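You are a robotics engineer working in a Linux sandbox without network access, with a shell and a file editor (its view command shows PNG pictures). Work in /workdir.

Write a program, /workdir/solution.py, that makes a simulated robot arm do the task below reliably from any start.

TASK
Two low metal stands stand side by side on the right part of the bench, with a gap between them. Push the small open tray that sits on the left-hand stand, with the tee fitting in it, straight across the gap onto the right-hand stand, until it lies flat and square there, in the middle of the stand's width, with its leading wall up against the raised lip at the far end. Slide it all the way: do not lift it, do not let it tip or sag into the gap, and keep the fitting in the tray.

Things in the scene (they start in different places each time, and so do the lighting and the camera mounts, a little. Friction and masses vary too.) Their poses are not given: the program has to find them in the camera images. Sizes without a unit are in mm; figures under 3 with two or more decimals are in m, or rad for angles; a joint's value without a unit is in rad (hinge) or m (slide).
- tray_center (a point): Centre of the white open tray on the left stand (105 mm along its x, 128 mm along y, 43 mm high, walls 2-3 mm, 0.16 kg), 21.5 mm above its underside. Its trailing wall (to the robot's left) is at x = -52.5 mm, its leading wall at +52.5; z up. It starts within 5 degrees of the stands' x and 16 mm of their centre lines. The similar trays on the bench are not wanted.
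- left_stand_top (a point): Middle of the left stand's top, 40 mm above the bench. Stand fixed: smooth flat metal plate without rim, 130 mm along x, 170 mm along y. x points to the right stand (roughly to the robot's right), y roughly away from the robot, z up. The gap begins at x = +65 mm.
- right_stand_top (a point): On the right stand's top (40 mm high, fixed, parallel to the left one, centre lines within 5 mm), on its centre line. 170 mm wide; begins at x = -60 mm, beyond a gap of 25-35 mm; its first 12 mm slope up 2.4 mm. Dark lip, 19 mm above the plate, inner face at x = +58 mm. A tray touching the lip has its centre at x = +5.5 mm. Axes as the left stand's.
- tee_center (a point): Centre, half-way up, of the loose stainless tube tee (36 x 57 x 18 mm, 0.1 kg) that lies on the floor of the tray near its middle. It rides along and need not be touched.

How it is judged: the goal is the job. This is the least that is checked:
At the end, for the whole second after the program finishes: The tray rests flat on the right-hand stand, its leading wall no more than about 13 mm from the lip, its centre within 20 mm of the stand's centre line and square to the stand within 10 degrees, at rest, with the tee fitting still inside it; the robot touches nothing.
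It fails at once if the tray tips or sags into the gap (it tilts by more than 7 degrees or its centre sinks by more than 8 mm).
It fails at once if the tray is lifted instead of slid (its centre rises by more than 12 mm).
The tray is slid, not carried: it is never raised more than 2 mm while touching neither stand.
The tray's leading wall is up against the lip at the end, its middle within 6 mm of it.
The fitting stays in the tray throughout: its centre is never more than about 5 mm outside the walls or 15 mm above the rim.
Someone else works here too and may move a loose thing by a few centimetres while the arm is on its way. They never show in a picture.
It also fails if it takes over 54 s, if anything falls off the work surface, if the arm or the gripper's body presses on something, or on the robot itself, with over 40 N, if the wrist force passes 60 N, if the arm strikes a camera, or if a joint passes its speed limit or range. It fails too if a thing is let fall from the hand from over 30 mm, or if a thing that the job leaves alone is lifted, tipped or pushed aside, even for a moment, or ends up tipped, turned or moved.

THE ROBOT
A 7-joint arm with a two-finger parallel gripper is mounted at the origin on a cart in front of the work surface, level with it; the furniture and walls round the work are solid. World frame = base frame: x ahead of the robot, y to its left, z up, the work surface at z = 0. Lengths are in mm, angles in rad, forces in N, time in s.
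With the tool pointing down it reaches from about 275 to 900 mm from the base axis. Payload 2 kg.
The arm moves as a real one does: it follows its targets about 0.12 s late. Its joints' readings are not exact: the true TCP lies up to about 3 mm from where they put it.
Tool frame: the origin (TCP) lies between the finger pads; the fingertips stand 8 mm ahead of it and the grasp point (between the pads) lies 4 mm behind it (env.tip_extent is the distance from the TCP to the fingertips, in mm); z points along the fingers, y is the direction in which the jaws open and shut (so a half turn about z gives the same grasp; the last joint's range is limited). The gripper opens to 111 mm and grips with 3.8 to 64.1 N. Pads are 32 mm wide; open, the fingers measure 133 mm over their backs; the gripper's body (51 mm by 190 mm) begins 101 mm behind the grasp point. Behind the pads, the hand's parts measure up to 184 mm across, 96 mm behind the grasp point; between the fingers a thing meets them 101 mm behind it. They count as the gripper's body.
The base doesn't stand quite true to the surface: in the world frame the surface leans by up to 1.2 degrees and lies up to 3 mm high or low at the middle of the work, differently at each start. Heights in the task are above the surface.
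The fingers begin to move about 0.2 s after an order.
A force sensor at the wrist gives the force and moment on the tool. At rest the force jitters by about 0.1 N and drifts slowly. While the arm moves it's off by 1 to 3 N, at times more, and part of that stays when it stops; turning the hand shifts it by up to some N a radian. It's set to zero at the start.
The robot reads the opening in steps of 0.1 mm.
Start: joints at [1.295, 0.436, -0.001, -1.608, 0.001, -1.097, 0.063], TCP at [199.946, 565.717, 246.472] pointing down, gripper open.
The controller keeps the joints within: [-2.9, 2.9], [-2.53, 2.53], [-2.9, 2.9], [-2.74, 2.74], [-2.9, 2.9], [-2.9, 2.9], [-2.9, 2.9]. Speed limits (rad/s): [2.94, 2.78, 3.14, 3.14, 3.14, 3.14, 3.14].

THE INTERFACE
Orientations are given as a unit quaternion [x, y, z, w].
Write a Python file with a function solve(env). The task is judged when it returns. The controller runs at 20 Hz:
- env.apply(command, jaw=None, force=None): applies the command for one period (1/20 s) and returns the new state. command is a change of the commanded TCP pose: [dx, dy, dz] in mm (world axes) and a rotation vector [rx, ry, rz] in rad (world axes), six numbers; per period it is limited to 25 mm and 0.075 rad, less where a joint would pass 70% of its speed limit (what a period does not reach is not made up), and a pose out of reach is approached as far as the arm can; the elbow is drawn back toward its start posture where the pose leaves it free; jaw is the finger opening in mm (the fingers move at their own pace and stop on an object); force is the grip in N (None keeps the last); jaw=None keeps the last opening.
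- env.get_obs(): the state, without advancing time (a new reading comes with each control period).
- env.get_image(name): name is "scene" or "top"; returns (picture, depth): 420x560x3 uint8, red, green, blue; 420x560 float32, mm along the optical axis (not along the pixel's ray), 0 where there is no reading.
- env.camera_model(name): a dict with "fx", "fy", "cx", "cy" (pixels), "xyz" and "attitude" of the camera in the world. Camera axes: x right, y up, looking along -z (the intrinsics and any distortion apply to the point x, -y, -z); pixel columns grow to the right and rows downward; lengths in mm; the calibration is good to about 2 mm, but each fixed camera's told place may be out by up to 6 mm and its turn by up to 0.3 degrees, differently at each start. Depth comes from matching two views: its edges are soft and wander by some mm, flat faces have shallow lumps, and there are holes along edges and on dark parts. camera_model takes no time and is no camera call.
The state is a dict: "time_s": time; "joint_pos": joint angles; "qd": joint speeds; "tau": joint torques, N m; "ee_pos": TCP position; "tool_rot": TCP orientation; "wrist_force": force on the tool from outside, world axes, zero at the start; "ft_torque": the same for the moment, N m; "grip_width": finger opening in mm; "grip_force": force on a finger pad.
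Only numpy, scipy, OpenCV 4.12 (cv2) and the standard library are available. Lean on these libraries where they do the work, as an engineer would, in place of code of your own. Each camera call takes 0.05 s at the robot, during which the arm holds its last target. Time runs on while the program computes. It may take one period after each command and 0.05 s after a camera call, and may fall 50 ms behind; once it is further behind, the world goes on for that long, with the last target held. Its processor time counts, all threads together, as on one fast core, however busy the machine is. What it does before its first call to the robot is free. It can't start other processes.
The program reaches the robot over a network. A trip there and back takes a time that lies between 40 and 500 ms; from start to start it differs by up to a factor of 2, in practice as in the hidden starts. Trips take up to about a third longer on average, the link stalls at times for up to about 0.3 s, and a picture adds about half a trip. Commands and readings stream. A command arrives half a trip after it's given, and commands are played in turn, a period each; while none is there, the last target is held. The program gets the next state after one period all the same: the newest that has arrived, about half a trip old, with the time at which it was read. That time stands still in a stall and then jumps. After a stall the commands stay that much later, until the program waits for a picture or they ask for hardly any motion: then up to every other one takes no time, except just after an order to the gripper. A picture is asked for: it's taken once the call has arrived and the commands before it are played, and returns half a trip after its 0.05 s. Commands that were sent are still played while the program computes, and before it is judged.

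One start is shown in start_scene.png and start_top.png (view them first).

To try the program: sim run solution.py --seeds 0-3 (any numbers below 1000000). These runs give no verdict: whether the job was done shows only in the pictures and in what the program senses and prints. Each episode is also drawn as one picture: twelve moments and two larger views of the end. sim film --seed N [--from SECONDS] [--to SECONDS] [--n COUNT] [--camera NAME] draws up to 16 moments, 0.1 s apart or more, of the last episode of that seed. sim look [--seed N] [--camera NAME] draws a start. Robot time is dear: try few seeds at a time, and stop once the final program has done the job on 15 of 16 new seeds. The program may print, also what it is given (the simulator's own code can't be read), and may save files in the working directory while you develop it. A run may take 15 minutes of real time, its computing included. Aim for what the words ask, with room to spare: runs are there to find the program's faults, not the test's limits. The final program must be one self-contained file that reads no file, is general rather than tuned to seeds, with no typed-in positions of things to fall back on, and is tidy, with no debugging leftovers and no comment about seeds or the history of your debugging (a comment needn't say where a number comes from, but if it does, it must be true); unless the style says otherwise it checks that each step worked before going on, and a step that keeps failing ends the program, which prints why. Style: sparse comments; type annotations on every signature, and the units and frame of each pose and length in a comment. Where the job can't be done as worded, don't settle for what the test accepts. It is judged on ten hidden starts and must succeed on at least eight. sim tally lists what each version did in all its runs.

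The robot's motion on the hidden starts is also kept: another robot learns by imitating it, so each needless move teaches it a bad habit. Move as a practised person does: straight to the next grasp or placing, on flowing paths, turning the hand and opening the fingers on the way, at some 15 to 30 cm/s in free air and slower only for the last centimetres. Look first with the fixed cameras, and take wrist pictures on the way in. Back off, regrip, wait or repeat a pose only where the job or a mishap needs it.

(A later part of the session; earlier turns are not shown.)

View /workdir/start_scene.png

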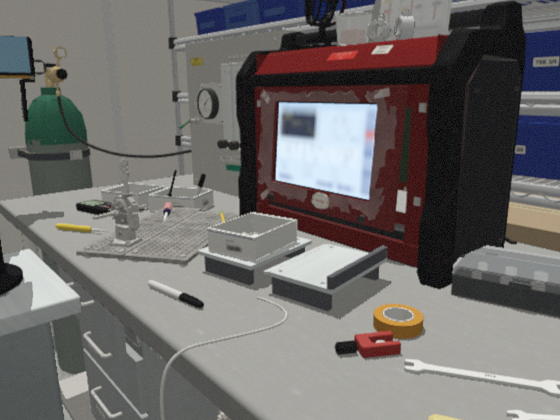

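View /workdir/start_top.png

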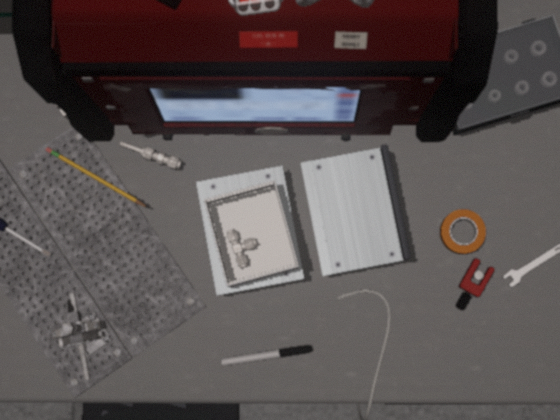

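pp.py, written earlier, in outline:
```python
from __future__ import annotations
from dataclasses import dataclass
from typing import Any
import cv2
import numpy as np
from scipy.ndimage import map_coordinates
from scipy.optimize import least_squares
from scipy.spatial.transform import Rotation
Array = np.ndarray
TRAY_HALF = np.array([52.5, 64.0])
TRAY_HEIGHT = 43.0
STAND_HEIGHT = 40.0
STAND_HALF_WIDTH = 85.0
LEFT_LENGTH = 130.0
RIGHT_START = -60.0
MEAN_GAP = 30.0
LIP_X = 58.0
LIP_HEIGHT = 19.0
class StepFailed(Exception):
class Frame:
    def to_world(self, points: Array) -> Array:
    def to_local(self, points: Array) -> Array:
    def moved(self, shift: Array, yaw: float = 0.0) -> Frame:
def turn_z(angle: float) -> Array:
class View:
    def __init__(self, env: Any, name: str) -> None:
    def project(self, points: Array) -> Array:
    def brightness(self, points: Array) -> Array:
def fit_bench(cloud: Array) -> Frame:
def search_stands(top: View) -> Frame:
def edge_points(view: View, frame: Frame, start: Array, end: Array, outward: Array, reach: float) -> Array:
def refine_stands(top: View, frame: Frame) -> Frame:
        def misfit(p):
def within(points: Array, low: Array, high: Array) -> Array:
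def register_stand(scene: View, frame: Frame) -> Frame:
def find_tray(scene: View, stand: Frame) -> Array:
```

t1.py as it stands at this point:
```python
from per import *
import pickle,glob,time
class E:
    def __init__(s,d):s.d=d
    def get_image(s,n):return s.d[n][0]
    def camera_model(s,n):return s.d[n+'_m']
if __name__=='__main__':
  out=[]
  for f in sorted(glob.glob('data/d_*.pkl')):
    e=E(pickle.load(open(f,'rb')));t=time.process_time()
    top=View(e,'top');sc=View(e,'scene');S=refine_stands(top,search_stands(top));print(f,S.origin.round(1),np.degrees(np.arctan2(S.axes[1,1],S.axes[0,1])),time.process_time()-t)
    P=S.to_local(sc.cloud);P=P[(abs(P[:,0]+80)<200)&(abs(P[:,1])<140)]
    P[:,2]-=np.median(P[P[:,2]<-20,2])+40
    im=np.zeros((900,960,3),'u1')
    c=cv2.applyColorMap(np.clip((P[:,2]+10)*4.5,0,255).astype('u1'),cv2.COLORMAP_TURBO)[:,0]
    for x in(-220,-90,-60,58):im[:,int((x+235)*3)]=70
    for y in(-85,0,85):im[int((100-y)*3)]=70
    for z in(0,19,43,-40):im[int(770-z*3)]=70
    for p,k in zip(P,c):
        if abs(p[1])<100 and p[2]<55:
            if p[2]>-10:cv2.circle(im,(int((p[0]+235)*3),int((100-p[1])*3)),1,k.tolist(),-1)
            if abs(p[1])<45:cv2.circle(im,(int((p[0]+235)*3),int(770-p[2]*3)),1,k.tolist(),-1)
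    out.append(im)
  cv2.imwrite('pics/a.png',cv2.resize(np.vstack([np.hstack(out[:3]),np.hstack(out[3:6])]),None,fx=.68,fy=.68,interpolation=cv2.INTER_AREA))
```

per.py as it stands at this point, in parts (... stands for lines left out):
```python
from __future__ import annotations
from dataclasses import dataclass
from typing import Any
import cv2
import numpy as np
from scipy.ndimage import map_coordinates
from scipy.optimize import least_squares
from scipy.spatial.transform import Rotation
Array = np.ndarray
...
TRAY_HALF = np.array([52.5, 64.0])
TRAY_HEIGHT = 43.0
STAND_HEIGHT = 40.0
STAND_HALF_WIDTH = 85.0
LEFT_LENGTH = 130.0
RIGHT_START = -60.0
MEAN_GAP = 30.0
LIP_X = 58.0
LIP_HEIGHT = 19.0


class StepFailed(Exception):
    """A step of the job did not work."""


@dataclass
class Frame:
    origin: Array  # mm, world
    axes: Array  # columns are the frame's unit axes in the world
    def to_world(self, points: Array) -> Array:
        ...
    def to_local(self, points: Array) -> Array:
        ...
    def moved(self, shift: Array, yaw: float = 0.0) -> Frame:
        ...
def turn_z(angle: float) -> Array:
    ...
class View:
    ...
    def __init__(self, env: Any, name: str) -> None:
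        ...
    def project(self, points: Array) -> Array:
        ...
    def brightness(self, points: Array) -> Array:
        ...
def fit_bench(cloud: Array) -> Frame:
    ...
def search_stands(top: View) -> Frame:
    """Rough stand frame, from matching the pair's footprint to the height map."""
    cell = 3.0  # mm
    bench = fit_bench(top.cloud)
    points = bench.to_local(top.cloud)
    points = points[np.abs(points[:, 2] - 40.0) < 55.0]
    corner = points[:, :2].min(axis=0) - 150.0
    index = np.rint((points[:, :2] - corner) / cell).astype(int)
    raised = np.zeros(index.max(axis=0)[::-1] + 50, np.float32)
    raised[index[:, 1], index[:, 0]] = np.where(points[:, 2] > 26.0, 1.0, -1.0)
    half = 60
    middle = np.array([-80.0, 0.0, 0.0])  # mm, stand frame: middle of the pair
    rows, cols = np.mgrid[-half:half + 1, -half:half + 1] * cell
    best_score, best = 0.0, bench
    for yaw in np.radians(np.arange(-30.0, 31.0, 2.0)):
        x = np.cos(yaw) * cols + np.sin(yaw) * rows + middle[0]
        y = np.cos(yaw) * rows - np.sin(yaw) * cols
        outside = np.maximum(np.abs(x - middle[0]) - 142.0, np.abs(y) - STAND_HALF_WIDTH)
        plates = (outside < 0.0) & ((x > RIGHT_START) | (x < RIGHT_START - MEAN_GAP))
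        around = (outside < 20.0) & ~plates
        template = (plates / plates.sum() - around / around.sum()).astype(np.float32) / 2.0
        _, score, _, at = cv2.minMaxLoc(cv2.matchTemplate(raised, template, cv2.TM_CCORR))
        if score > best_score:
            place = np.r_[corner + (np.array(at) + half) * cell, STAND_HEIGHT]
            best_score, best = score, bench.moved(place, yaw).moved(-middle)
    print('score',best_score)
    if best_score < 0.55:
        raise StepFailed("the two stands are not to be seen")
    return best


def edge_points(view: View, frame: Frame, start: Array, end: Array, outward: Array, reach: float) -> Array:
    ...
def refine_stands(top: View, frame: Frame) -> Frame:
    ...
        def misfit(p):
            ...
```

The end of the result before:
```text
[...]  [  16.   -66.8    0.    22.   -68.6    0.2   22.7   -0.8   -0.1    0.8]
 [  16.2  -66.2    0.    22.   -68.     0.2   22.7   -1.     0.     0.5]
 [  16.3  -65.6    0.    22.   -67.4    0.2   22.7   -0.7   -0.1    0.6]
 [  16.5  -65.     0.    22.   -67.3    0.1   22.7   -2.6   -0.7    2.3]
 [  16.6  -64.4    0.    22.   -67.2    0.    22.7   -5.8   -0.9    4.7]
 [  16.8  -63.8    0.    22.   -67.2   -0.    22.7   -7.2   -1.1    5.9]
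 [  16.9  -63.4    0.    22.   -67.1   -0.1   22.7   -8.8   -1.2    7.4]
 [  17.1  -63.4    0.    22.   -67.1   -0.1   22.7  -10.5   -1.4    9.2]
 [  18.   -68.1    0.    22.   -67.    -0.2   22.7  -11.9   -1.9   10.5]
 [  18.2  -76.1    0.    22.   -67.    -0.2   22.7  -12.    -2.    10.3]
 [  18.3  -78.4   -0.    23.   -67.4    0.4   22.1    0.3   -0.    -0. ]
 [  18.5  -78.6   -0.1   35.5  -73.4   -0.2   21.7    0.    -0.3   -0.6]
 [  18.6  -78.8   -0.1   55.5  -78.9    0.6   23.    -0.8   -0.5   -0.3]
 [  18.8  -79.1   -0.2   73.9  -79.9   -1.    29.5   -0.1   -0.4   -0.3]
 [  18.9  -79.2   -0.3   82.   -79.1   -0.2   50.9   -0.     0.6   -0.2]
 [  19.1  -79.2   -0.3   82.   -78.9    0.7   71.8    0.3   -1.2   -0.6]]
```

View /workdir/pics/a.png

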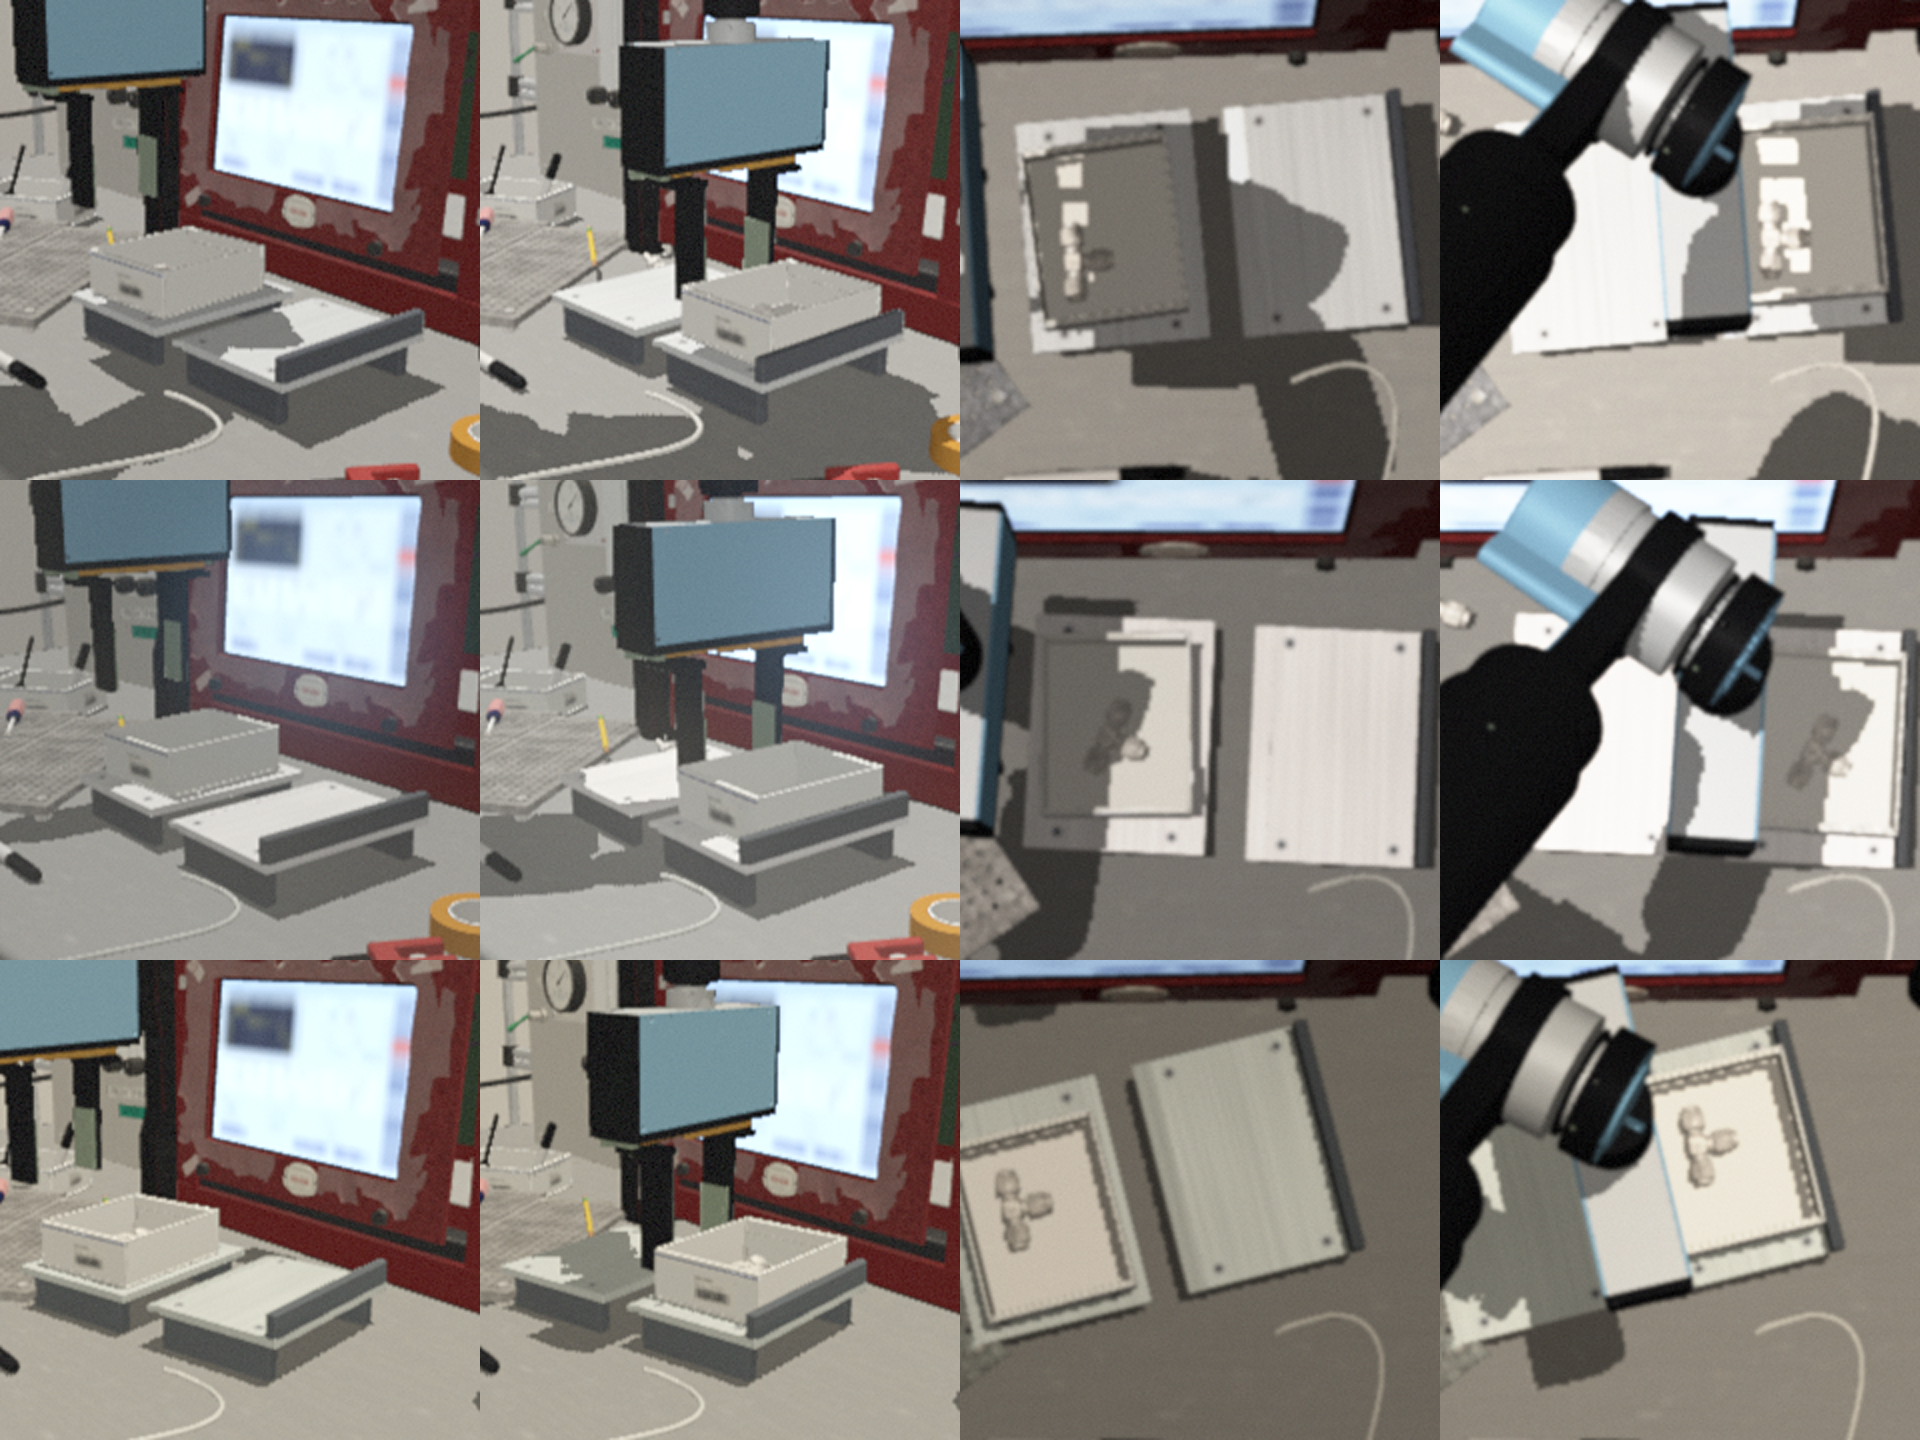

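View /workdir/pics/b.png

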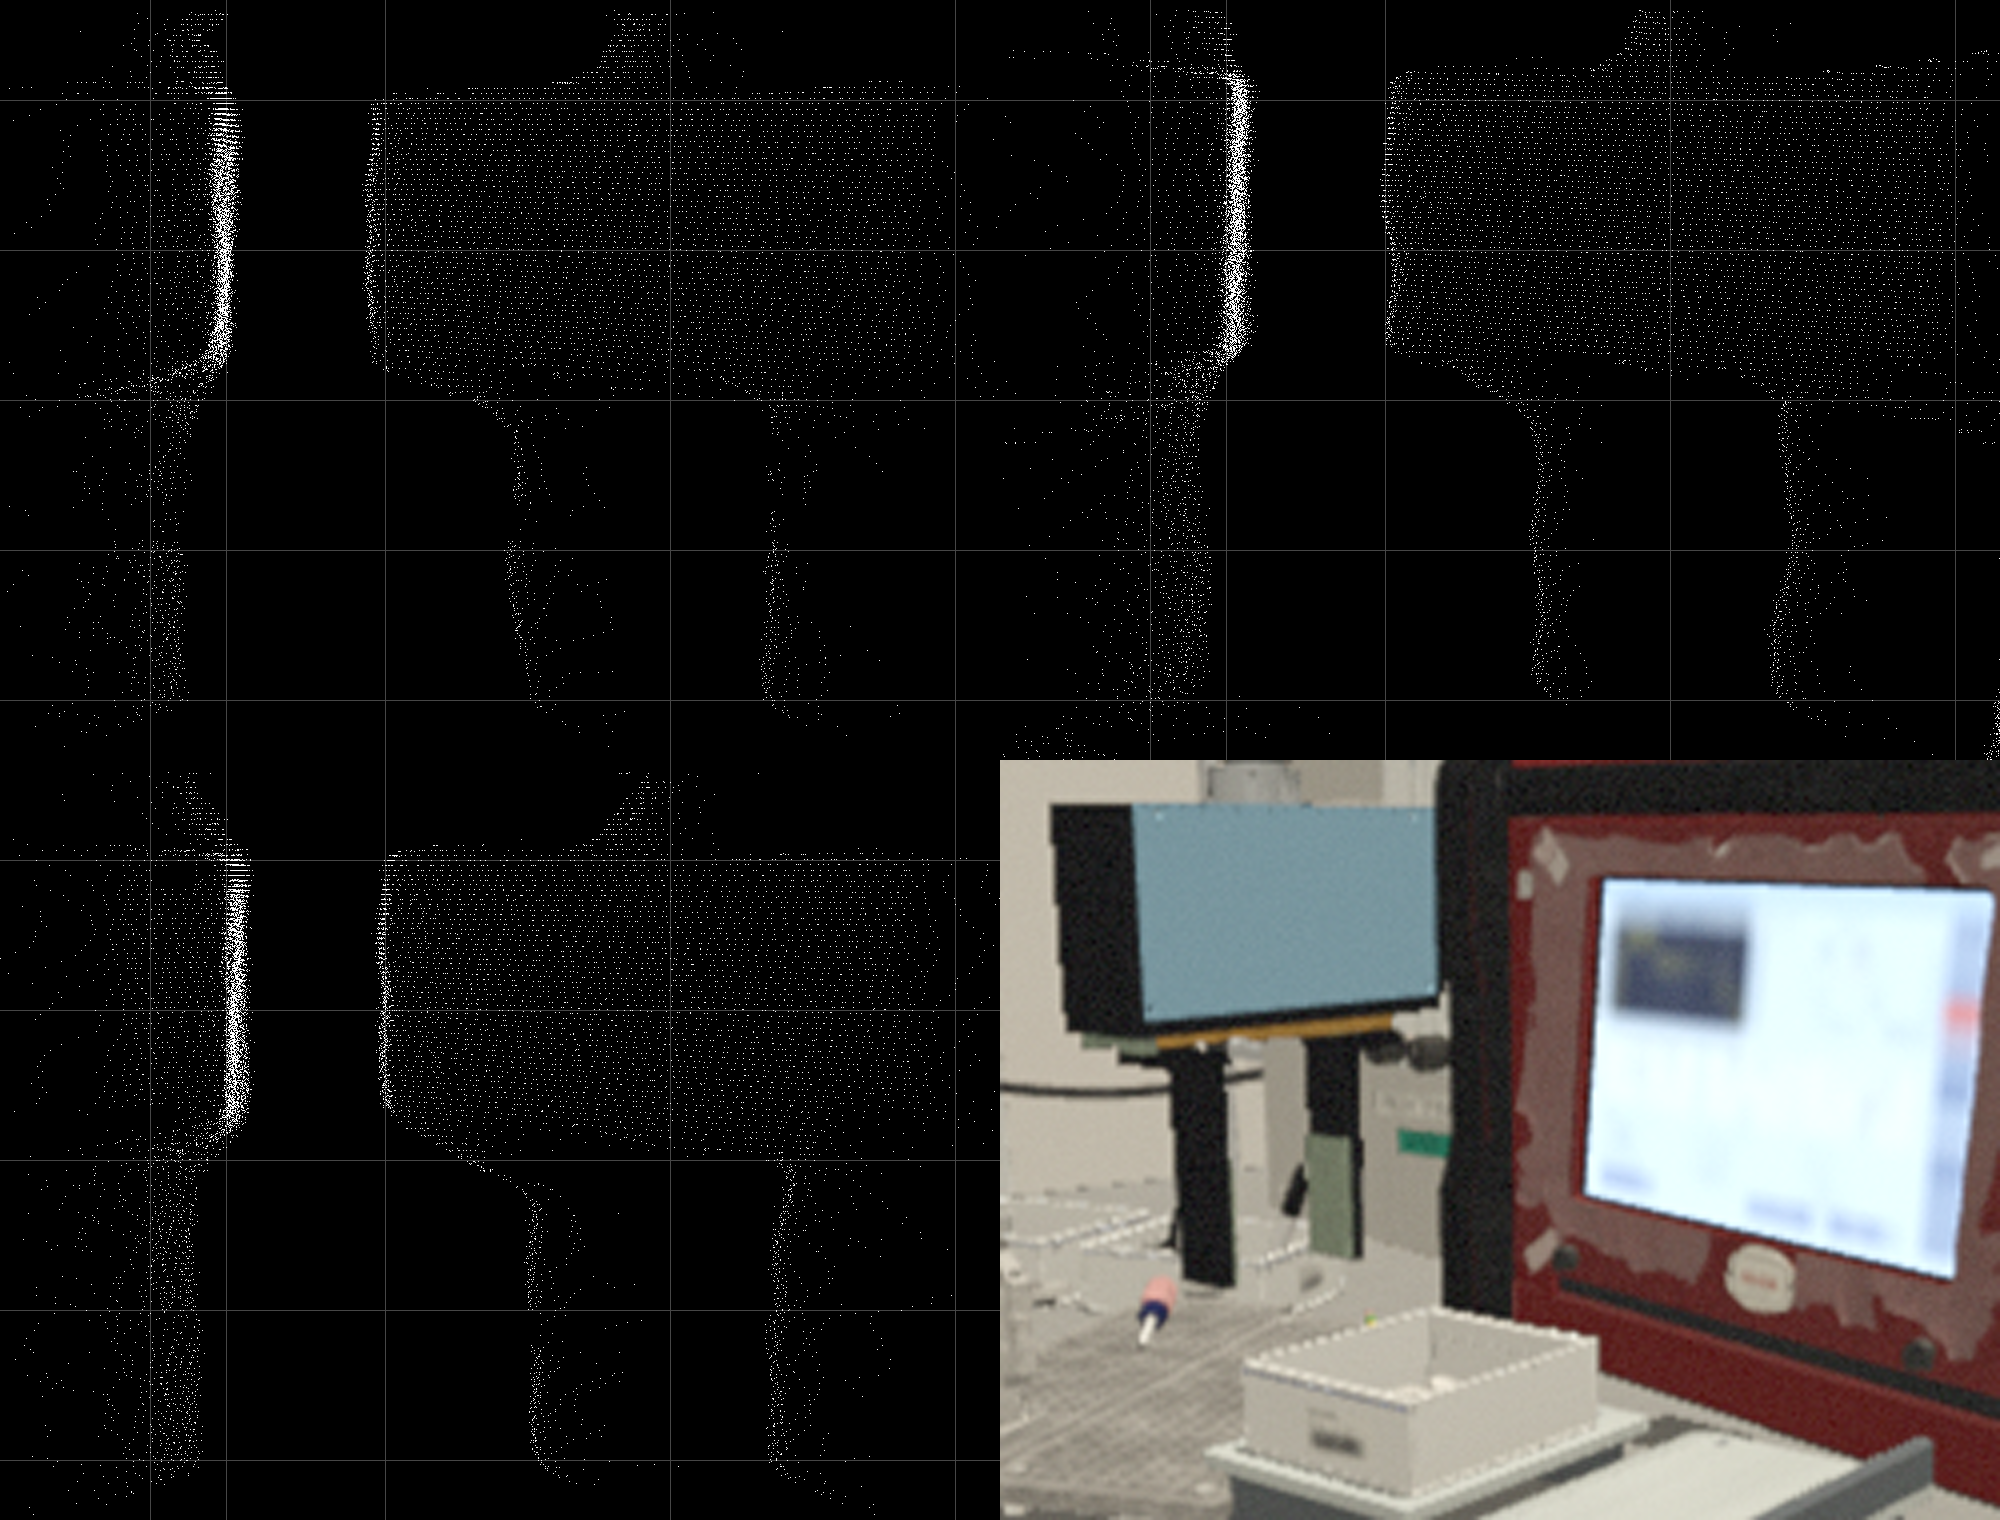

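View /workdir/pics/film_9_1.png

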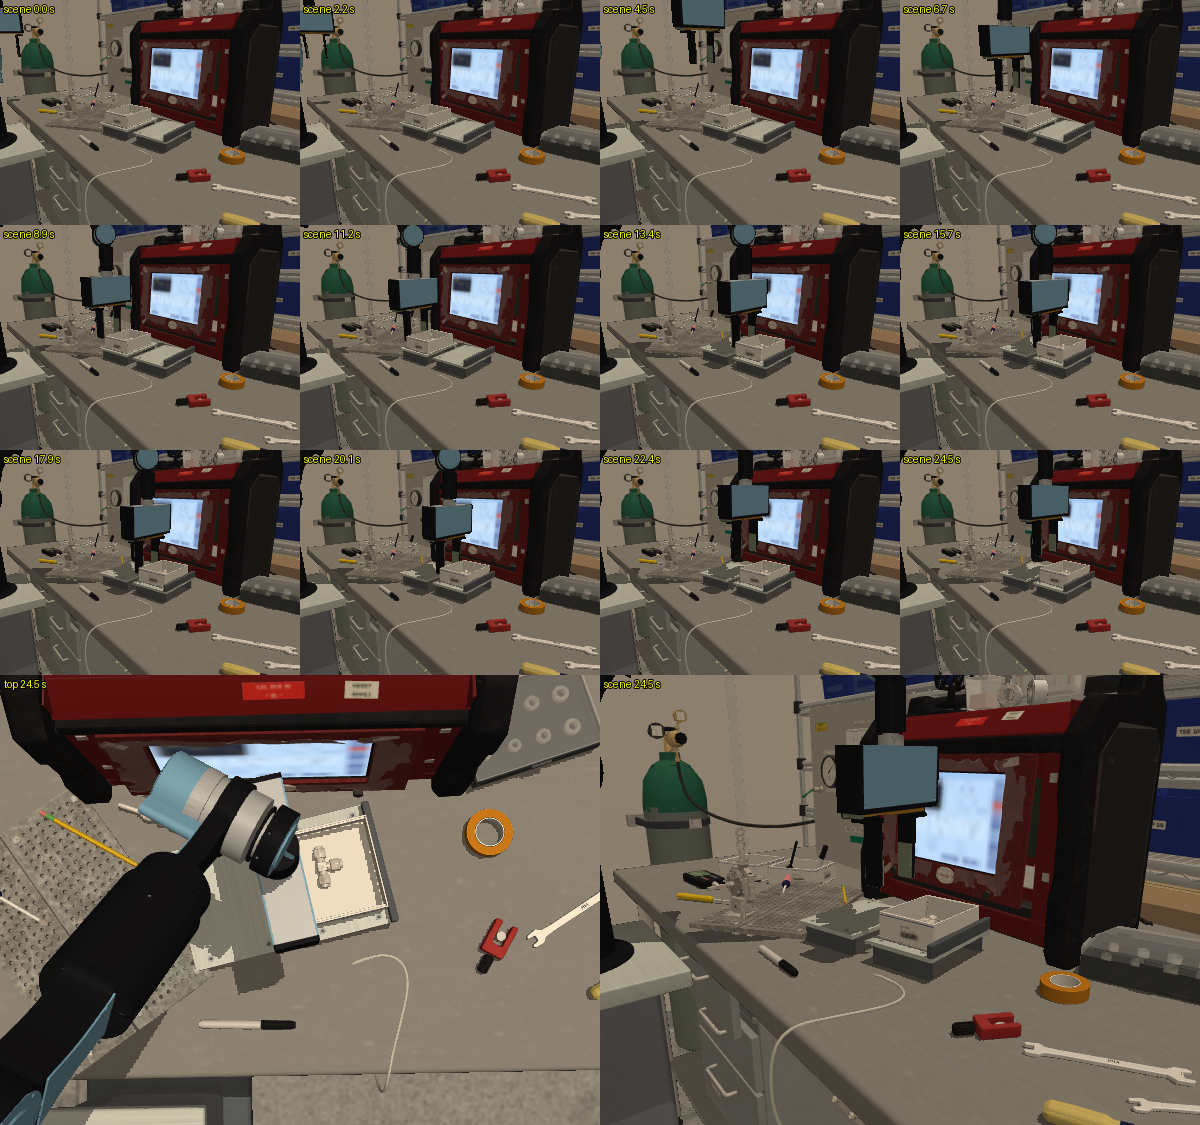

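```bash
cd /workdir; cat > t3.py <<'E'
from pp import *
from t1 import E,pickle,glob
np.set_printoptions(suppress=True,linewidth=200,precision=1)
for f in sorted(glob.glob('data/d_*.pkl')):
    P=View(E(pickle.load(open(f,'rb'))),'scene').cloud
    for ys in((-380,-70),(-70,30)):
        print(ys,[ (z,round(np.percentile(q[:,0],2))) for z in range(100,650,50) for q in [within(P,[500,ys[0],z],[900,ys[1],z+50])] if len(q)>20])
for f in sorted(glob.glob('data/e_*.pkl')):
    log,shots,S,C,T=pickle.load(open(f,'rb'));C=Frame(**C)
    for v,_,o in shots[1:]:
        H=Frame(o['ee_pos'],Rotation.from_quat(o['tool_rot']).as_matrix()*[-1,1,-1]);P=H.to_local(v['cloud'])
        x=np.median(within(P,[5,-70,130],[46,60,185])[:,0]);q=within(P,[x-40,-115,130],[x-8,-75,185]);y=np.median(q[:,1])
        print(f,round(x-25.5,1),round(y+95,1),len(q),C.to_local(H.to_world([x-25.5,y+95,0])))
E
python3 t3.py
```

```text
(-380, -70) [(100, 571), (150, 576), (200, 577), (250, 581), (300, 584), (350, 607), (400, 634), (450, 654)]
(-70, 30) [(100, 576), (150, 582), (200, 575), (250, 572), (300, 574), (350, 587), (400, 698)]
(-380, -70) [(100, 573), (150, 580), (200, 583), (250, 584), (300, 590), (350, 613), (400, 646), (450, 663)]
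(-70, 30) [(100, 578), (150, 584), (200, 583), (250, 578), (300, 580), (350, 591), (400, 686)]
(-380, -70) [(100, 568), (150, 573), (200, 579), (250, 583), (300, 585), (350, 606), (400, 640), (450, 656)]
(-70, 30) [(100, 576), (150, 581), (200, 578), (250, 577), (300, 576), (350, 582), (400, 653)]
(-380, -70) [(100, 573), (150, 580), (200, 585), (250, 588), (300, 589), (350, 603), (400, 649), (450, 647)]
(-70, 30) [(100, 578), (150, 589), (200, 587), (250, 579), (300, 579), (350, 590), (400, 630)]
(-380, -70) [(100, 568), (150, 577), (200, 581), (250, 584), (300, 586), (350, 611), (400, 646)]
(-70, 30) [(100, 576), (150, 581), (200, 581), (250, 575), (300, 577), (350, 589), (400, 704)]
(-380, -70) [(100, 576), (150, 586), (200, 588), (250, 593), (300, 595), (350, 621), (400, 654), (450, 673)]
(-70, 30) [(100, 579), (150, 589), (200, 587), (250, 582), (300, 587), (350, 601), (400, 718)]
data/e_293.pkl -0.5 -4.8 279 [-247.3   -6.2   81.6]
data/e_293.pkl -1.4 -4.4 214 [-248.2   -9.    28.2]
data/e_293.pkl -1.6 -4.1 373 [-80.2  -1.4  28. ]
data/e_293.pkl -1.5 -4.0 457 [-64.9  -1.8  28.1]
data/e_293.pkl -0.9 -3.2 453 [-77.1  -0.2  88. ]
data/e_312.pkl 3.2 1.6 208 [-247.1    3.9   77.8]
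data/e_312.pkl 3.1 2.0 189 [-246.9    0.2   24.5]
data/e_312.pkl 4.6 1.1 337 [-76.    1.4  24.3]
data/e_312.pkl 4.8 0.2 380 [-64.4   0.2  24.4]
data/e_312.pkl 5.1 0.2 386 [-76.6   0.1  84.3]
data/e_335.pkl 3.2 -0.6 378 [-241.8  -15.6   79. ]
data/e_335.pkl 2.0 -0.3 152 [-243.   -15.7   25.7]
data/e_335.pkl 3.6 -0.7 438 [-81.5  -3.2  25.4]
data/e_335.pkl 4.4 -1.3 434 [-62.3  -4.3  25.6]
data/e_335.pkl 4.1 -0.3 498 [-74.6  -4.2  85.3]
```

```bash
cd /workdir; cat > solution.py <<'E'
"""Push the tray across the gap and up to the lip, with two spread fingertips on its trailing wall.

Stand frame: origin at right_stand_top, x toward the lip, y away from the robot, z up.
Hand frame: origin at the TCP, x the way it pushes, y along the jaws, z up the fingers.
"""

from typing import Any, Callable, NamedTuple, Optional

import cv2
import numpy as np
from scipy.ndimage import map_coordinates
from scipy.optimize import least_squares
from scipy.spatial.transform import Rotation, Slerp

Array = np.ndarray

# Sizes of things, mm, each in its own frame.
TRAY_HALF_LENGTH = 52.5
TRAY_HEIGHT = 43.0
TRAY_FACES = np.array([[-50.0, 52.5], [-63.0, 61.0]])  # x, y of the wall faces the scene camera sees
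STAND_HEIGHT = 40.0
STAND_HALF_WIDTH = 85.0
LEFT_LENGTH = 130.0
MEAN_GAP = 30.0
RIGHT_START = -60.0
LIP_INNER = 58.0
LIP_OUTER = 68.0
PAD_HALF_WIDTH = 16.0
BODY_HALF = np.array([25.5, 95.0])
BODY_BOTTOM = 105.0

# Lengths in mm, stand frame.
OPENING = 66.0
TIP_HEIGHT = 13.0
HOVER_HEIGHT = TRAY_HEIGHT + 24.0
STANDOFF = 18.0
BODY_MARGIN = 14.0
MAX_SIDESTEP = 12.0

PITCH = 0.04  # rad; the fingertips lead, so that they bear low on the wall
MAX_ROLL = 0.25  # rad
PERIOD = 0.05  # s
ACCELERATION = 550.0  # mm/s^2
LIP_FORCE = 3.0  # N
JAM_FORCE = 15.0  # N
ATTEMPTS = 3
TOOL_TO_HAND = np.array([-1.0, 1.0, -1.0])


class StepFailed(Exception):
    """A step of the job did not work."""


def turn_z(angle: float) -> Array:
    return Rotation.from_rotvec([0.0, 0.0, angle]).as_matrix()


def within(points: Array, low: list, high: list) -> Array:
    return points[np.all((points > low) & (points < high), axis=1)]


class Frame(NamedTuple):
    origin: Array  # mm, world
    axes: Array  # columns are the frame's unit axes, world

    def to_world(self, points: Any) -> Array:
        return np.asarray(points) @ self.axes.T + self.origin

    def to_local(self, points: Any) -> Array:
        return (np.asarray(points) - self.origin) @ self.axes

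    def moved(self, shift: Any, yaw: float = 0.0) -> "Frame":
        # shift: mm, this frame; yaw: rad about this frame's z
        return Frame(self.to_world(shift), self.axes @ turn_z(yaw))


class Tray(NamedTuple):
    x: float  # mm, stand frame
    y: float  # mm, stand frame
    yaw: float  # rad, stand frame

    def behind(self, distance: float) -> Array:
        # x, y (mm, stand frame) of a hand whose fingers are `distance` mm behind the trailing wall
        reach = TRAY_HALF_LENGTH + PAD_HALF_WIDTH + distance
        return np.array([self.x - reach * np.cos(self.yaw), self.y - reach * np.sin(self.yaw)])


GOAL = Tray(LIP_INNER - TRAY_HALF_LENGTH, 0.0, 0.0)


class View:
    """One picture from a fixed camera; points are in mm, world."""

    def __init__(self, env: Any, name: str) -> None:
        picture, depth = env.get_image(name)
        model = env.camera_model(name)
        axes = Rotation.from_quat(model["attitude"]).as_matrix() * [1, -1, -1]
        self.camera = Frame(np.asarray(model["xyz"]), axes)
        self.focal = np.array([model["fx"], model["fy"]])
        self.centre = np.array([model["cx"], model["cy"]])
        self.grey = cv2.cvtColor(picture, cv2.COLOR_RGB2GRAY).astype(np.float32)
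        rows, cols = np.nonzero(depth)
        rays = np.c_[(np.c_[cols, rows] - self.centre) / self.focal, np.ones(len(rows))]
        self.cloud = self.camera.to_world(rays * depth[rows, cols, None])

    def brightness(self, points: Array) -> Array:
        local = self.camera.to_local(points)
        pixels = local[..., :2] / local[..., 2:] * self.focal + self.centre
        return map_coordinates(self.grey, [pixels[..., 1], pixels[..., 0]], order=1, mode="nearest")


def look(env: Any, name: str, measure: Callable[[View], Any]) -> tuple[View, Any]:
    """Measure something in a new picture, trying again if that fails."""
    for _ in range(ATTEMPTS):
        view = View(env, name)
        try:
            return view, measure(view)
        except StepFailed as error:
            reason = str(error)
    raise StepFailed(f"{reason} in the {name} camera")


def fit_bench(cloud: Array) -> Frame:
    # cloud: mm, world. The result lies in the bench's plane, x to the robot's right.
    points = cloud[np.abs(cloud[:, 2]) < 30.0][::7]
    if len(points) < 1000:
        raise StepFailed("the bench was not found")
    terms = np.c_[points[:, :2], np.ones(len(points))]
    picks = np.random.default_rng(0).integers(len(points), size=(150, 3))
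    planes = (np.linalg.pinv(terms[picks]) @ points[picks, 2:])[..., 0]
    plane = planes[(np.abs(planes @ terms[::8].T - points[::8, 2]) < 3.0).sum(axis=1).argmax()]
    for _ in range(4):
        near = np.abs(terms @ plane - points[:, 2]) < 5.0
        plane = np.linalg.lstsq(terms[near], points[near, 2], rcond=None)[0]
    up = np.array([-plane[0], -plane[1], 1.0])
    right = np.array([0.0, -1.0, -plane[1]])
    axes = np.c_[right, np.cross(up, right), up]
    return Frame(np.array([0.0, 0.0, plane[2]]), axes / np.linalg.norm(axes, axis=0))


def search_stands(top: View) -> Frame:
    """Rough stand frame, from matching the pair's footprint to the height map."""
    cell, half = 3.0, 60  # mm per cell; half the template, in cells
    bench = fit_bench(top.cloud)
    points = bench.to_local(top.cloud)
    points = points[np.abs(points[:, 2] - STAND_HEIGHT) < 55.0]
    corner = points[:, :2].min(axis=0)
    index = np.rint((points[:, :2] - corner) / cell).astype(int)
    raised = np.zeros(index.max(axis=0)[::-1] + 1, np.float32)
    raised[index[:, 1], index[:, 0]] = np.where(points[:, 2] > 0.65 * STAND_HEIGHT, 1.0, -1.0)
    raised = np.pad(raised, half)

    middle = (RIGHT_START - MEAN_GAP - LEFT_LENGTH + LIP_OUTER) / 2.0  # mm, stand frame x
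    rows, cols = np.mgrid[-half:half + 1, -half:half + 1] * cell
    best_score, best = 0.0, bench
    for yaw in np.radians(np.arange(-30.0, 31.0, 2.5)):
        x = np.cos(yaw) * cols + np.sin(yaw) * rows + middle
        y = np.cos(yaw) * rows - np.sin(yaw) * cols
        outside = np.maximum(np.abs(x - middle) - (LIP_OUTER - middle), np.abs(y) - STAND_HALF_WIDTH)
        plates = (outside < 0.0) & ((x > RIGHT_START) | (x < RIGHT_START - MEAN_GAP))
        around = (outside < 20.0) & ~plates
        template = (plates / plates.sum() - around / around.sum()).astype(np.float32) / 2.0
        _, score, _, at = cv2.minMaxLoc(cv2.matchTemplate(raised, template, cv2.TM_CCORR))
        if score > best_score:
            place = np.r_[corner + np.array(at) * cell, STAND_HEIGHT]
            best_score, best = score, bench.moved(place, yaw).moved([-middle, 0.0, 0.0])
    if best_score < 0.55:
        raise StepFailed("the two stands were not found")
    return best


def edge_points(view: View, frame: Frame, start: list, end: list, outward: list) -> Array:
    """Where the picture steps from bright to dark across a line; all in mm, in `frame`."""
    offsets = np.arange(-12.0, 12.1, 0.5)[:, None] * outward
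    line = np.linspace(start, end, 24)
    strip = view.brightness(frame.to_world(line[:, None] + offsets))
    slope = np.gradient(cv2.GaussianBlur(strip, (0, 0), 1.5, sigmaY=0.7), axis=1)
    return line + offsets[slope.argmin(axis=1)]


def snap_to_edges(top: View, stand: Frame) -> Frame:
    """Correct the stand frame's y and yaw by the side edges of both plates."""
    spans = ((-210.0, -100.0), (-42.0, 48.0))  # mm, stand frame x
    edges = np.array([
        edge_points(top, stand, [a, y, 0.0], [b, y, 0.0], [0.0, np.sign(y), 0.0])
        for a, b in spans for y in (-STAND_HALF_WIDTH, STAND_HALF_WIDTH)
    ])

    def misfit(lines: Array) -> Array:
        return (edges[..., 1] - lines[:4, None] - lines[4] * edges[..., 0]).ravel()

    guess = np.r_[np.median(edges[..., 1], axis=1), 0.0]
    fit = least_squares(misfit, guess, loss="cauchy", x_scale="jac")
    if np.mean(np.abs(fit.fun) < 1.5) < 0.5:
        raise StepFailed("the stands' edges were not found")
    return stand.moved([0.0, fit.x[2:4].mean(), 0.0], np.arctan(fit.x[4]))


def find_stands(top: View) -> Frame:
    return snap_to_edges(top, snap_to_edges(top, search_stands(top)))


def face(points: Array, low: list, high: list, axis: int, what: str, percentile: float = 50.0) -> float:
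    """Place along `axis` of the surface in a box; all in mm, in the frame of `points`."""
    values = within(points, low, high)[:, axis]
    if len(values) < 20:
        raise StepFailed(f"{what} was not found")
    rough = np.percentile(values, percentile, method="nearest")
    return float(np.median(values[np.abs(values - rough) < 3.0]))


def register_stand(scene: View, stand: Frame) -> Frame:
    """The stand frame where the scene camera's depth puts it."""
    points = within(stand.to_local(scene.cloud), [-70, -115, -30], [100, 90, 40])
    z = face(points, [-35, -55, -25], [10, 45, 25], 2, "the right stand's plate")
    x = face(points, [42, -60, z + 1], [100, 50, z + 12], 0, "the lip")
    y = face(points, [x - 100, -110, z - 6], [x - 25, -55, z + 4], 1, "the right stand's edge", 8.0)
    return stand.moved([x - LIP_OUTER, y + STAND_HALF_WIDTH, z])


def find_tray(scene: View, stand: Frame) -> Tray:
    """Fit the tray's walls to the depth points above the lip's height and below the rim."""
    points = within(stand.to_local(scene.cloud), [-275, -125, 21], [66, 120, 36])[:, :2]
    bins = np.arange(-350.5, 351.0)  # mm
    best_score, guess = 0.0, None
    for yaw in np.radians(np.arange(-30.0, 31.0, 2.0)):
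        axes = turn_z(yaw)[:2, :2]
        score, centre = 1.0, []
        for values, walls in zip((points @ axes).T, TRAY_FACES):
            votes = [np.convolve(np.histogram(values - w, bins)[0], [1, 2, 2, 2, 1], "same") for w in walls]
            both = (votes[0] + 10.0) * (votes[1] + 10.0)
            score *= both.max()
            centre.append(bins[both.argmax()] + 0.5)
        if score > best_score:
            best_score, guess = score, np.r_[axes @ centre, yaw]

    def misfit(pose: Array) -> Array:
        local = (points - pose[:2]) @ turn_z(pose[2])[:2, :2]
        return np.maximum(TRAY_FACES[:, 0] - local, local - TRAY_FACES[:, 1]).max(axis=1)

    points = points[np.abs(misfit(guess)) < 5.0]
    if len(points) < 400:
        raise StepFailed("the tray was not found")
    return Tray(*least_squares(misfit, guess, loss="cauchy", x_scale=[1.0, 1.0, 0.02]).x)


def camera_error(scene: View, hand: Frame) -> Array:
    """Where the camera sees the gripper's body, less where the arm says it is; mm, world."""
    points = within(hand.to_local(scene.cloud), [-40, -120, 130], [50, 60, 185])
    x = face(points, [5, -70, 130], [46, 60, 185], 0, "the gripper's side")
    y = face(points, [x - 40, -115, 130], [x - 6, -75, 185], 1, "the gripper's end")
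    return hand.axes @ [x - BODY_HALF[0], y + BODY_HALF[1], 0.0]


class Waypoint(NamedTuple):
    hand: Frame
    speed: float  # mm/s on the way to it
    blend: float = 0.0  # mm before and after it over which the corner is rounded


def trajectory(start: Frame, waypoints: list[Waypoint]) -> list[Frame]:
    """One hand frame per period along the rounded path, from rest to rest."""
    frames = [start] + [w.hand for w in waypoints]
    corners = np.array([f.origin for f in frames])  # mm, world
    legs = np.maximum(np.linalg.norm(np.diff(corners, axis=0), axis=1), 1e-3)
    headings = np.diff(corners, axis=0) / legs[:, None]
    knots = np.r_[0.0, np.cumsum(legs)]
    along = np.linspace(0.0, knots[-1], int(2.0 * knots[-1]) + 3)
    path = np.column_stack([np.interp(along, knots, c) for c in corners.T])
    for i, waypoint in enumerate(waypoints[:-1]):
        blend = min(waypoint.blend, legs[i], legs[i + 1])
        if blend > 0.0:
            bulge = np.maximum(blend - np.abs(along - knots[i + 1]), 0.0) ** 2 / (4.0 * blend)
            path += bulge[:, None] * (headings[i + 1] - headings[i])

    steps = np.linalg.norm(np.diff(path, axis=0), axis=1)
    gain = 2.0 * ACCELERATION * np.r_[0.0, np.cumsum(steps)]
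    limit = np.array([w.speed for w in waypoints])[np.searchsorted(knots[1:-1], along)] ** 2
    limit[[0, -1]] = 0.0
    rising = np.minimum.accumulate(limit - gain) + gain
    falling = np.minimum.accumulate((limit + gain)[::-1])[::-1] - gain
    speed = np.sqrt(np.maximum(np.minimum(rising, falling), 1e-6))
    times = np.r_[0.0, np.cumsum(2.0 * steps / (speed[1:] + speed[:-1]))]
    ticks = np.linspace(0.0, times[-1], int(times[-1] / PERIOD) + 2)[1:]

    origins = np.column_stack([np.interp(ticks, times, c) for c in path.T])
    turns = Slerp(knots, Rotation.from_matrix([f.axes for f in frames]))
    axes = turns(np.minimum(np.interp(ticks, times, along), knots[-1])).as_matrix()
    return [Frame(*pose) for pose in zip(origins, axes)]


class Arm:
    def __init__(self, env: Any) -> None:
        self.env = env
        self.target = self.hand()

    def hand(self) -> Frame:
        state = self.env.get_obs()
        axes = Rotation.from_quat(state["tool_rot"]).as_matrix() * TOOL_TO_HAND
        return Frame(np.array(state["ee_pos"]), axes)

    def force(self) -> Array:
        return np.array(self.env.get_obs()["wrist_force"])  # N, world

    def move(self, waypoints: list[Waypoint], until: Optional[Callable[[], bool]] = None) -> bool:
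        """Follow the waypoints; True if `until` ended the move."""
        for pose in trajectory(self.target, waypoints):
            turn = Rotation.from_matrix(pose.axes @ self.target.axes.T).as_rotvec()
            self.env.apply(np.r_[pose.origin - self.target.origin, turn], jaw=OPENING)
            self.target = pose
            if until is not None and until():
                return True
        return False


class Stance:
    """Hand poses for one push, keeping the gripper's body clear of what stands behind the stands."""

    def __init__(self, stand: Frame, tray: Tray, obstacles: Array, tip_extent: float) -> None:
        # obstacles: mm, stand frame; tip_extent: mm along the fingers
        self.stand = stand
        self.tip_extent = tip_extent
        lacking = 0.0  # mm, hand frame y
        for x, y, yaw in np.linspace([*tray.behind(STANDOFF), tray.yaw], [*GOAL.behind(0.0), 0.0], 4):
            beside = within((obstacles - [x, y, 0.0]) @ turn_z(yaw), [-35, 0, 0], [30, 200, np.inf])
            if len(beside) > 50:
                lacking = max(lacking, BODY_HALF[1] + BODY_MARGIN - np.percentile(beside[:, 1], 2.0))
        self.sidestep = min(lacking / 2.0, MAX_SIDESTEP)
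        self.roll = (lacking - self.sidestep) / BODY_BOTTOM  # rad, leaning toward the robot
        if (self.roll - MAX_ROLL) * BODY_BOTTOM > 0.7 * BODY_MARGIN:
            raise StepFailed("there is no room for the gripper behind the tray")
        self.roll = min(self.roll, MAX_ROLL)

    def pose(self, tray: Tray, distance: float, height: float = TIP_HEIGHT) -> Frame:
        # Fingertips `distance` mm behind the tray and `height` mm above the plates, stand frame.
        axes = self.stand.axes @ Rotation.from_euler("xyz", [self.roll, -PITCH, tray.yaw]).as_matrix()
        tips = np.r_[tray.behind(distance), height + OPENING / 2.0 * np.sin(self.roll)]
        tips -= self.sidestep * turn_z(tray.yaw)[:, 1]
        return Frame(self.stand.to_world(tips) + self.tip_extent * axes[:, 2], axes)


def approach(arm: Arm, hover: Frame, cloud: Array) -> None:
    """Cross above the clutter (cloud: mm, world) and curve down behind the tray."""
    start, way = arm.target.origin, hover.origin - arm.target.origin
    lane = Frame(start * [1, 1, 0], turn_z(np.arctan2(way[1], way[0])))
    below = within(lane.to_local(cloud), [0, -70, 0], [np.hypot(*way[:2]), 70, 350])
    height = max(start[2], below[:, 2].max(initial=0.0) + 50.0)  # mm, world z
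    above = Frame(np.r_[hover.origin[:2], height], hover.axes)
    resting = arm.force()

    def struck() -> bool:
        return bool(np.linalg.norm(arm.force() - resting) > 2.0 * JAM_FORCE)

    if arm.move([Waypoint(above, 290.0, 120.0), Waypoint(hover, 220.0)], struck):
        raise StepFailed("the hand struck something on its way to the tray")


def push(arm: Arm, stance: Stance, tray: Tray) -> bool:
    """Drop behind the tray and slide it over in one stroke; True if the lip was felt."""
    home = stance.pose(GOAL, 0.0)
    forward = stance.stand.axes[:, 0]
    resting = arm.force()
    sliding = [-resting @ forward]  # N

    def remaining() -> float:
        return float((home.origin - arm.hand().origin) @ forward)  # mm, stand frame x

    def stopped() -> bool:
        force = arm.force()
        if remaining() > 8.0:
            sliding.append(-force @ forward)
        elif -force @ forward - np.median(sliding[-12:]) > LIP_FORCE:
            return True
        return bool(np.linalg.norm(force - resting) > JAM_FORCE)

    waypoints = [
        Waypoint(stance.pose(tray, STANDOFF, TRAY_HEIGHT + 8.0), 160.0, 12.0),
        Waypoint(stance.pose(tray, STANDOFF), 130.0, STANDOFF - 2.0),
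    ]
    if GOAL.x - tray.x > 20.0:
        waypoints += [Waypoint(stance.pose(tray, -3.0), 55.0), Waypoint(stance.pose(GOAL, 8.0), 100.0)]
    waypoints += [Waypoint(stance.pose(GOAL, 1.0), 20.0), Waypoint(stance.pose(GOAL, -10.0), 4.0)]
    return arm.move(waypoints, stopped) and remaining() <= 8.0


def withdraw(arm: Arm, stance: Stance) -> None:
    """Ease off the wall, then rise clear of the rim."""
    x, y, z = stance.stand.to_local(arm.target.origin)  # mm, stand frame
    clear = HOVER_HEIGHT + stance.tip_extent
    back, up = (Frame(stance.stand.to_world([x - STANDOFF, y, h]), arm.target.axes) for h in (z, clear))
    arm.move([Waypoint(back, 80.0, 10.0), Waypoint(up, 180.0)])


def transfer_tray(env: Any) -> None:
    arm = Arm(env)
    top, from_top = look(env, "top", find_stands)

    def survey(scene: View) -> tuple[Frame, Tray]:
        frame = register_stand(scene, from_top)
        return frame, find_tray(scene, frame)

    scene, (seen, tray) = look(env, "scene", survey)
    obstacles = within(seen.to_local(scene.cloud), [-350, 0, BODY_BOTTOM], [0, 260, 260])
    stand = Frame((2.0 * seen.origin + from_top.origin) / 3.0, seen.axes)
    stance = Stance(stand, tray, obstacles, env.tip_extent)
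    approach(arm, stance.pose(tray, STANDOFF, HOVER_HEIGHT), top.cloud)

    def locate_tray(scene: View) -> Tray:
        return find_tray(scene, seen)

    def locate_both(scene: View) -> tuple[Tray, Array]:
        return locate_tray(scene), camera_error(scene, arm.hand())

    # The tray may have been moved meanwhile, and the hand in view ties the camera to the arm.
    _, (tray, error) = look(env, "scene", locate_both)
    stand = stand.moved(stand.to_local(seen.origin - error) * [1, 1, 0])

    for _ in range(ATTEMPTS):
        stance = Stance(stand, tray, obstacles, env.tip_extent)
        felt_lip = push(arm, stance, tray)
        withdraw(arm, stance)
        _, tray = look(env, "scene", locate_tray)
        short, skew = GOAL.x - tray.x, np.degrees(tray.yaw)  # mm and degrees, stand frame
        report = f"{short:.1f} mm from the lip, {tray.y:.1f} mm off centre, {skew:.1f} degrees off square"
        if short < (4.5 if felt_lip else 2.0) and abs(skew) < 4.0:
            if abs(tray.y) > 12.0:
                raise StepFailed(f"the tray reached the lip away from the stand's middle: {report}")
            print(f"Done: the tray is {report}.")
            return
    raise StepFailed(f"after {ATTEMPTS} pushes the tray is still {report}")


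def solve(env: Any) -> None:
    try:
        transfer_tray(env)
    except StepFailed as error:
        print(f"Stopped: {error}.")
E
cat > dbg_tail.py <<'E'

import pickle
_ft,_push,_ce,_solve=find_tray,push,camera_error,solve
G={}
def find_tray(s,st):
    t=_ft(s,st);print('tray',round(t.x,1),round(t.y,1),round(np.degrees(t.yaw),1));return t
def push(arm,stance,tray):
    G['S']=stance.stand;n=len(G['log']);r=_push(arm,stance,tray);S=stance.stand
    F=np.array([l['wrist_force'] for l in G['log'][n:-4]])@S.axes
    print('stand',S.origin.round(),round(np.degrees(np.arctan2(S.axes[1,1],S.axes[0,1]))),'side %.1f roll %.2f'%(stance.sidestep,stance.roll),'felt',r,'rem %.1f'%((stance.pose(GOAL,0).origin-arm.hand().origin)@S.axes[:,0]),'Fslide',abs(F).max(0).round(1),'q7 %.2f'%arm.env.get_obs()['joint_pos'][6]);return r
class W:
    def __init__(s,e):s.e=e
    def __getattr__(s,k):return getattr(s.e,k)
    def apply(s,*a,**k):
        o=s.e.apply(*a,**k);G['log'].append(o);return o
    def get_image(s,n):
        r=s.e.get_image(n);G['im'].append((n,r,s.e.camera_model(n),s.e.get_obs()));return r
def solve(env):
    G.update(log=[],im=[]);_solve(W(env))
    pickle.dump((G['log'],G['im'],tuple(G.get('S',()))),open('data/r_%.1f.pkl'%env.camera_model('top')['xyz'][0],'wb'))
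E
cat solution.py dbg_tail.py > dbg.py; sim run dbg.py --seeds 3-8
```

```text
seed 3: ran (11.32 s, 0.11 s of it while the program computed)
  peaks (forces smoothed over 0.04 s; joint_speed as a share of its limit): {'wrist_N': 13.34, 'joint_speed': 0.31}
  printed:
    tray -154.2 -5.8 0.7
    tray -154.0 -4.5 1.2
    stand [ 461. -400.   36.] 1 side 0.0 roll 0.00 felt True rem 1.6 Fslide [2.  1.5 2. ] q7 -2.21
    tray 3.8 -0.2 -0.5
    Done: the tray is 1.7 mm from the lip, -0.2 mm off centre, -0.5 degrees off square.
seed 4: ran (10.76 s, 0.17 s of it while the program computed)
  peaks (forces smoothed over 0.04 s; joint_speed as a share of its limit): {'wrist_N': 8.38, 'joint_speed': 0.35}
  printed:
    tray -148.4 -1.2 2.1
    tray -148.4 -0.7 1.7
    stand [ 434. -360.   40.] 7 side 0.0 roll 0.00 felt True rem -0.3 Fslide [2.  1.6 2. ] q7 -2.27
    tray 5.2 -0.5 -0.2
    Done: the tray is 0.3 mm from the lip, -0.5 mm off centre, -0.2 degrees off square.
seed 5: ran (10.97 s, 0.18 s of it while the program computed)
  peaks (forces smoothed over 0.04 s; joint_speed as a share of its limit): {'wrist_N': 10.12, 'joint_speed': 0.38}
  printed:
    tray -149.5 -6.6 4.1
    tray -150.3 -7.2 3.7
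    stand [ 444. -362.   36.] 9 side 0.0 roll 0.00 felt True rem 0.2 Fslide [1.8 1.6 2. ] q7 -2.36
    tray 3.4 -2.4 -0.4
    Done: the tray is 2.1 mm from the lip, -2.4 mm off centre, -0.4 degrees off square.
seed 6: ran (11.94 s, 0.23 s of it while the program computed)
  peaks (forces smoothed over 0.04 s; joint_speed as a share of its limit): {'wrist_N': 8.25, 'joint_speed': 0.31}
  printed:
    tray -153.7 -11.4 2.4
    tray -153.6 -12.4 3.0
    stand [ 439. -392.   42.] -1 side 0.0 roll 0.00 felt True rem -1.2 Fslide [1.7 1.4 1.6] q7 -2.16
    tray 5.3 -0.7 -1.3
    Done: the tray is 0.2 mm from the lip, -0.7 mm off centre, -1.3 degrees off square.
seed 7: ran (11.45 s, 0.12 s of it while the program computed)
  peaks (forces smoothed over 0.04 s; joint_speed as a share of its limit): {'wrist_N': 7.61, 'joint_speed': 0.36}
  printed:
    tray -157.7 -2.5 4.1
    tray -158.2 -3.8 3.7
    stand [ 486. -394.   38.] 12 side 0.0 roll 0.00 felt True rem -2.3 Fslide [1.6 1.1 2. ] q7 -2.39
    tray 4.7 -1.4 -1.6
    Done: the tray is 0.8 mm from the lip, -1.4 mm off centre, -1.6 degrees off square.
seed 8: ran (11.22 s, 0.2 s of it while the program computed)
  peaks (forces smoothed over 0.04 s; joint_speed as a share of its limit): {'wrist_N': 12.31, 'joint_speed': 0.33}
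  printed:
    tray -161.8 -3.6 -2.4
    tray -161.8 -3.5 -2.1
    stand [ 454. -350.   42.] 9 side 0.0 roll 0.00 felt True rem -0.6 Fslide [2.  1.3 2.1] q7 -2.26
    tray 4.8 1.2 0.1
    Done: the tray is 0.7 mm from the lip, 1.2 mm off centre, 0.1 degrees off square.
seed 3 drawn, picture: /workdir/pics/film_15_3.png
seed 4 drawn, picture: /workdir/pics/film_15_4.png
seed 5 drawn, picture: /workdir/pics/film_15_5.png
seed 6 drawn, picture: /workdir/pics/film_15_6.png
seed 7 drawn, picture: /workdir/pics/film_15_7.png
seed 8 drawn, picture: /workdir/pics/film_15_8.png
6 run
```

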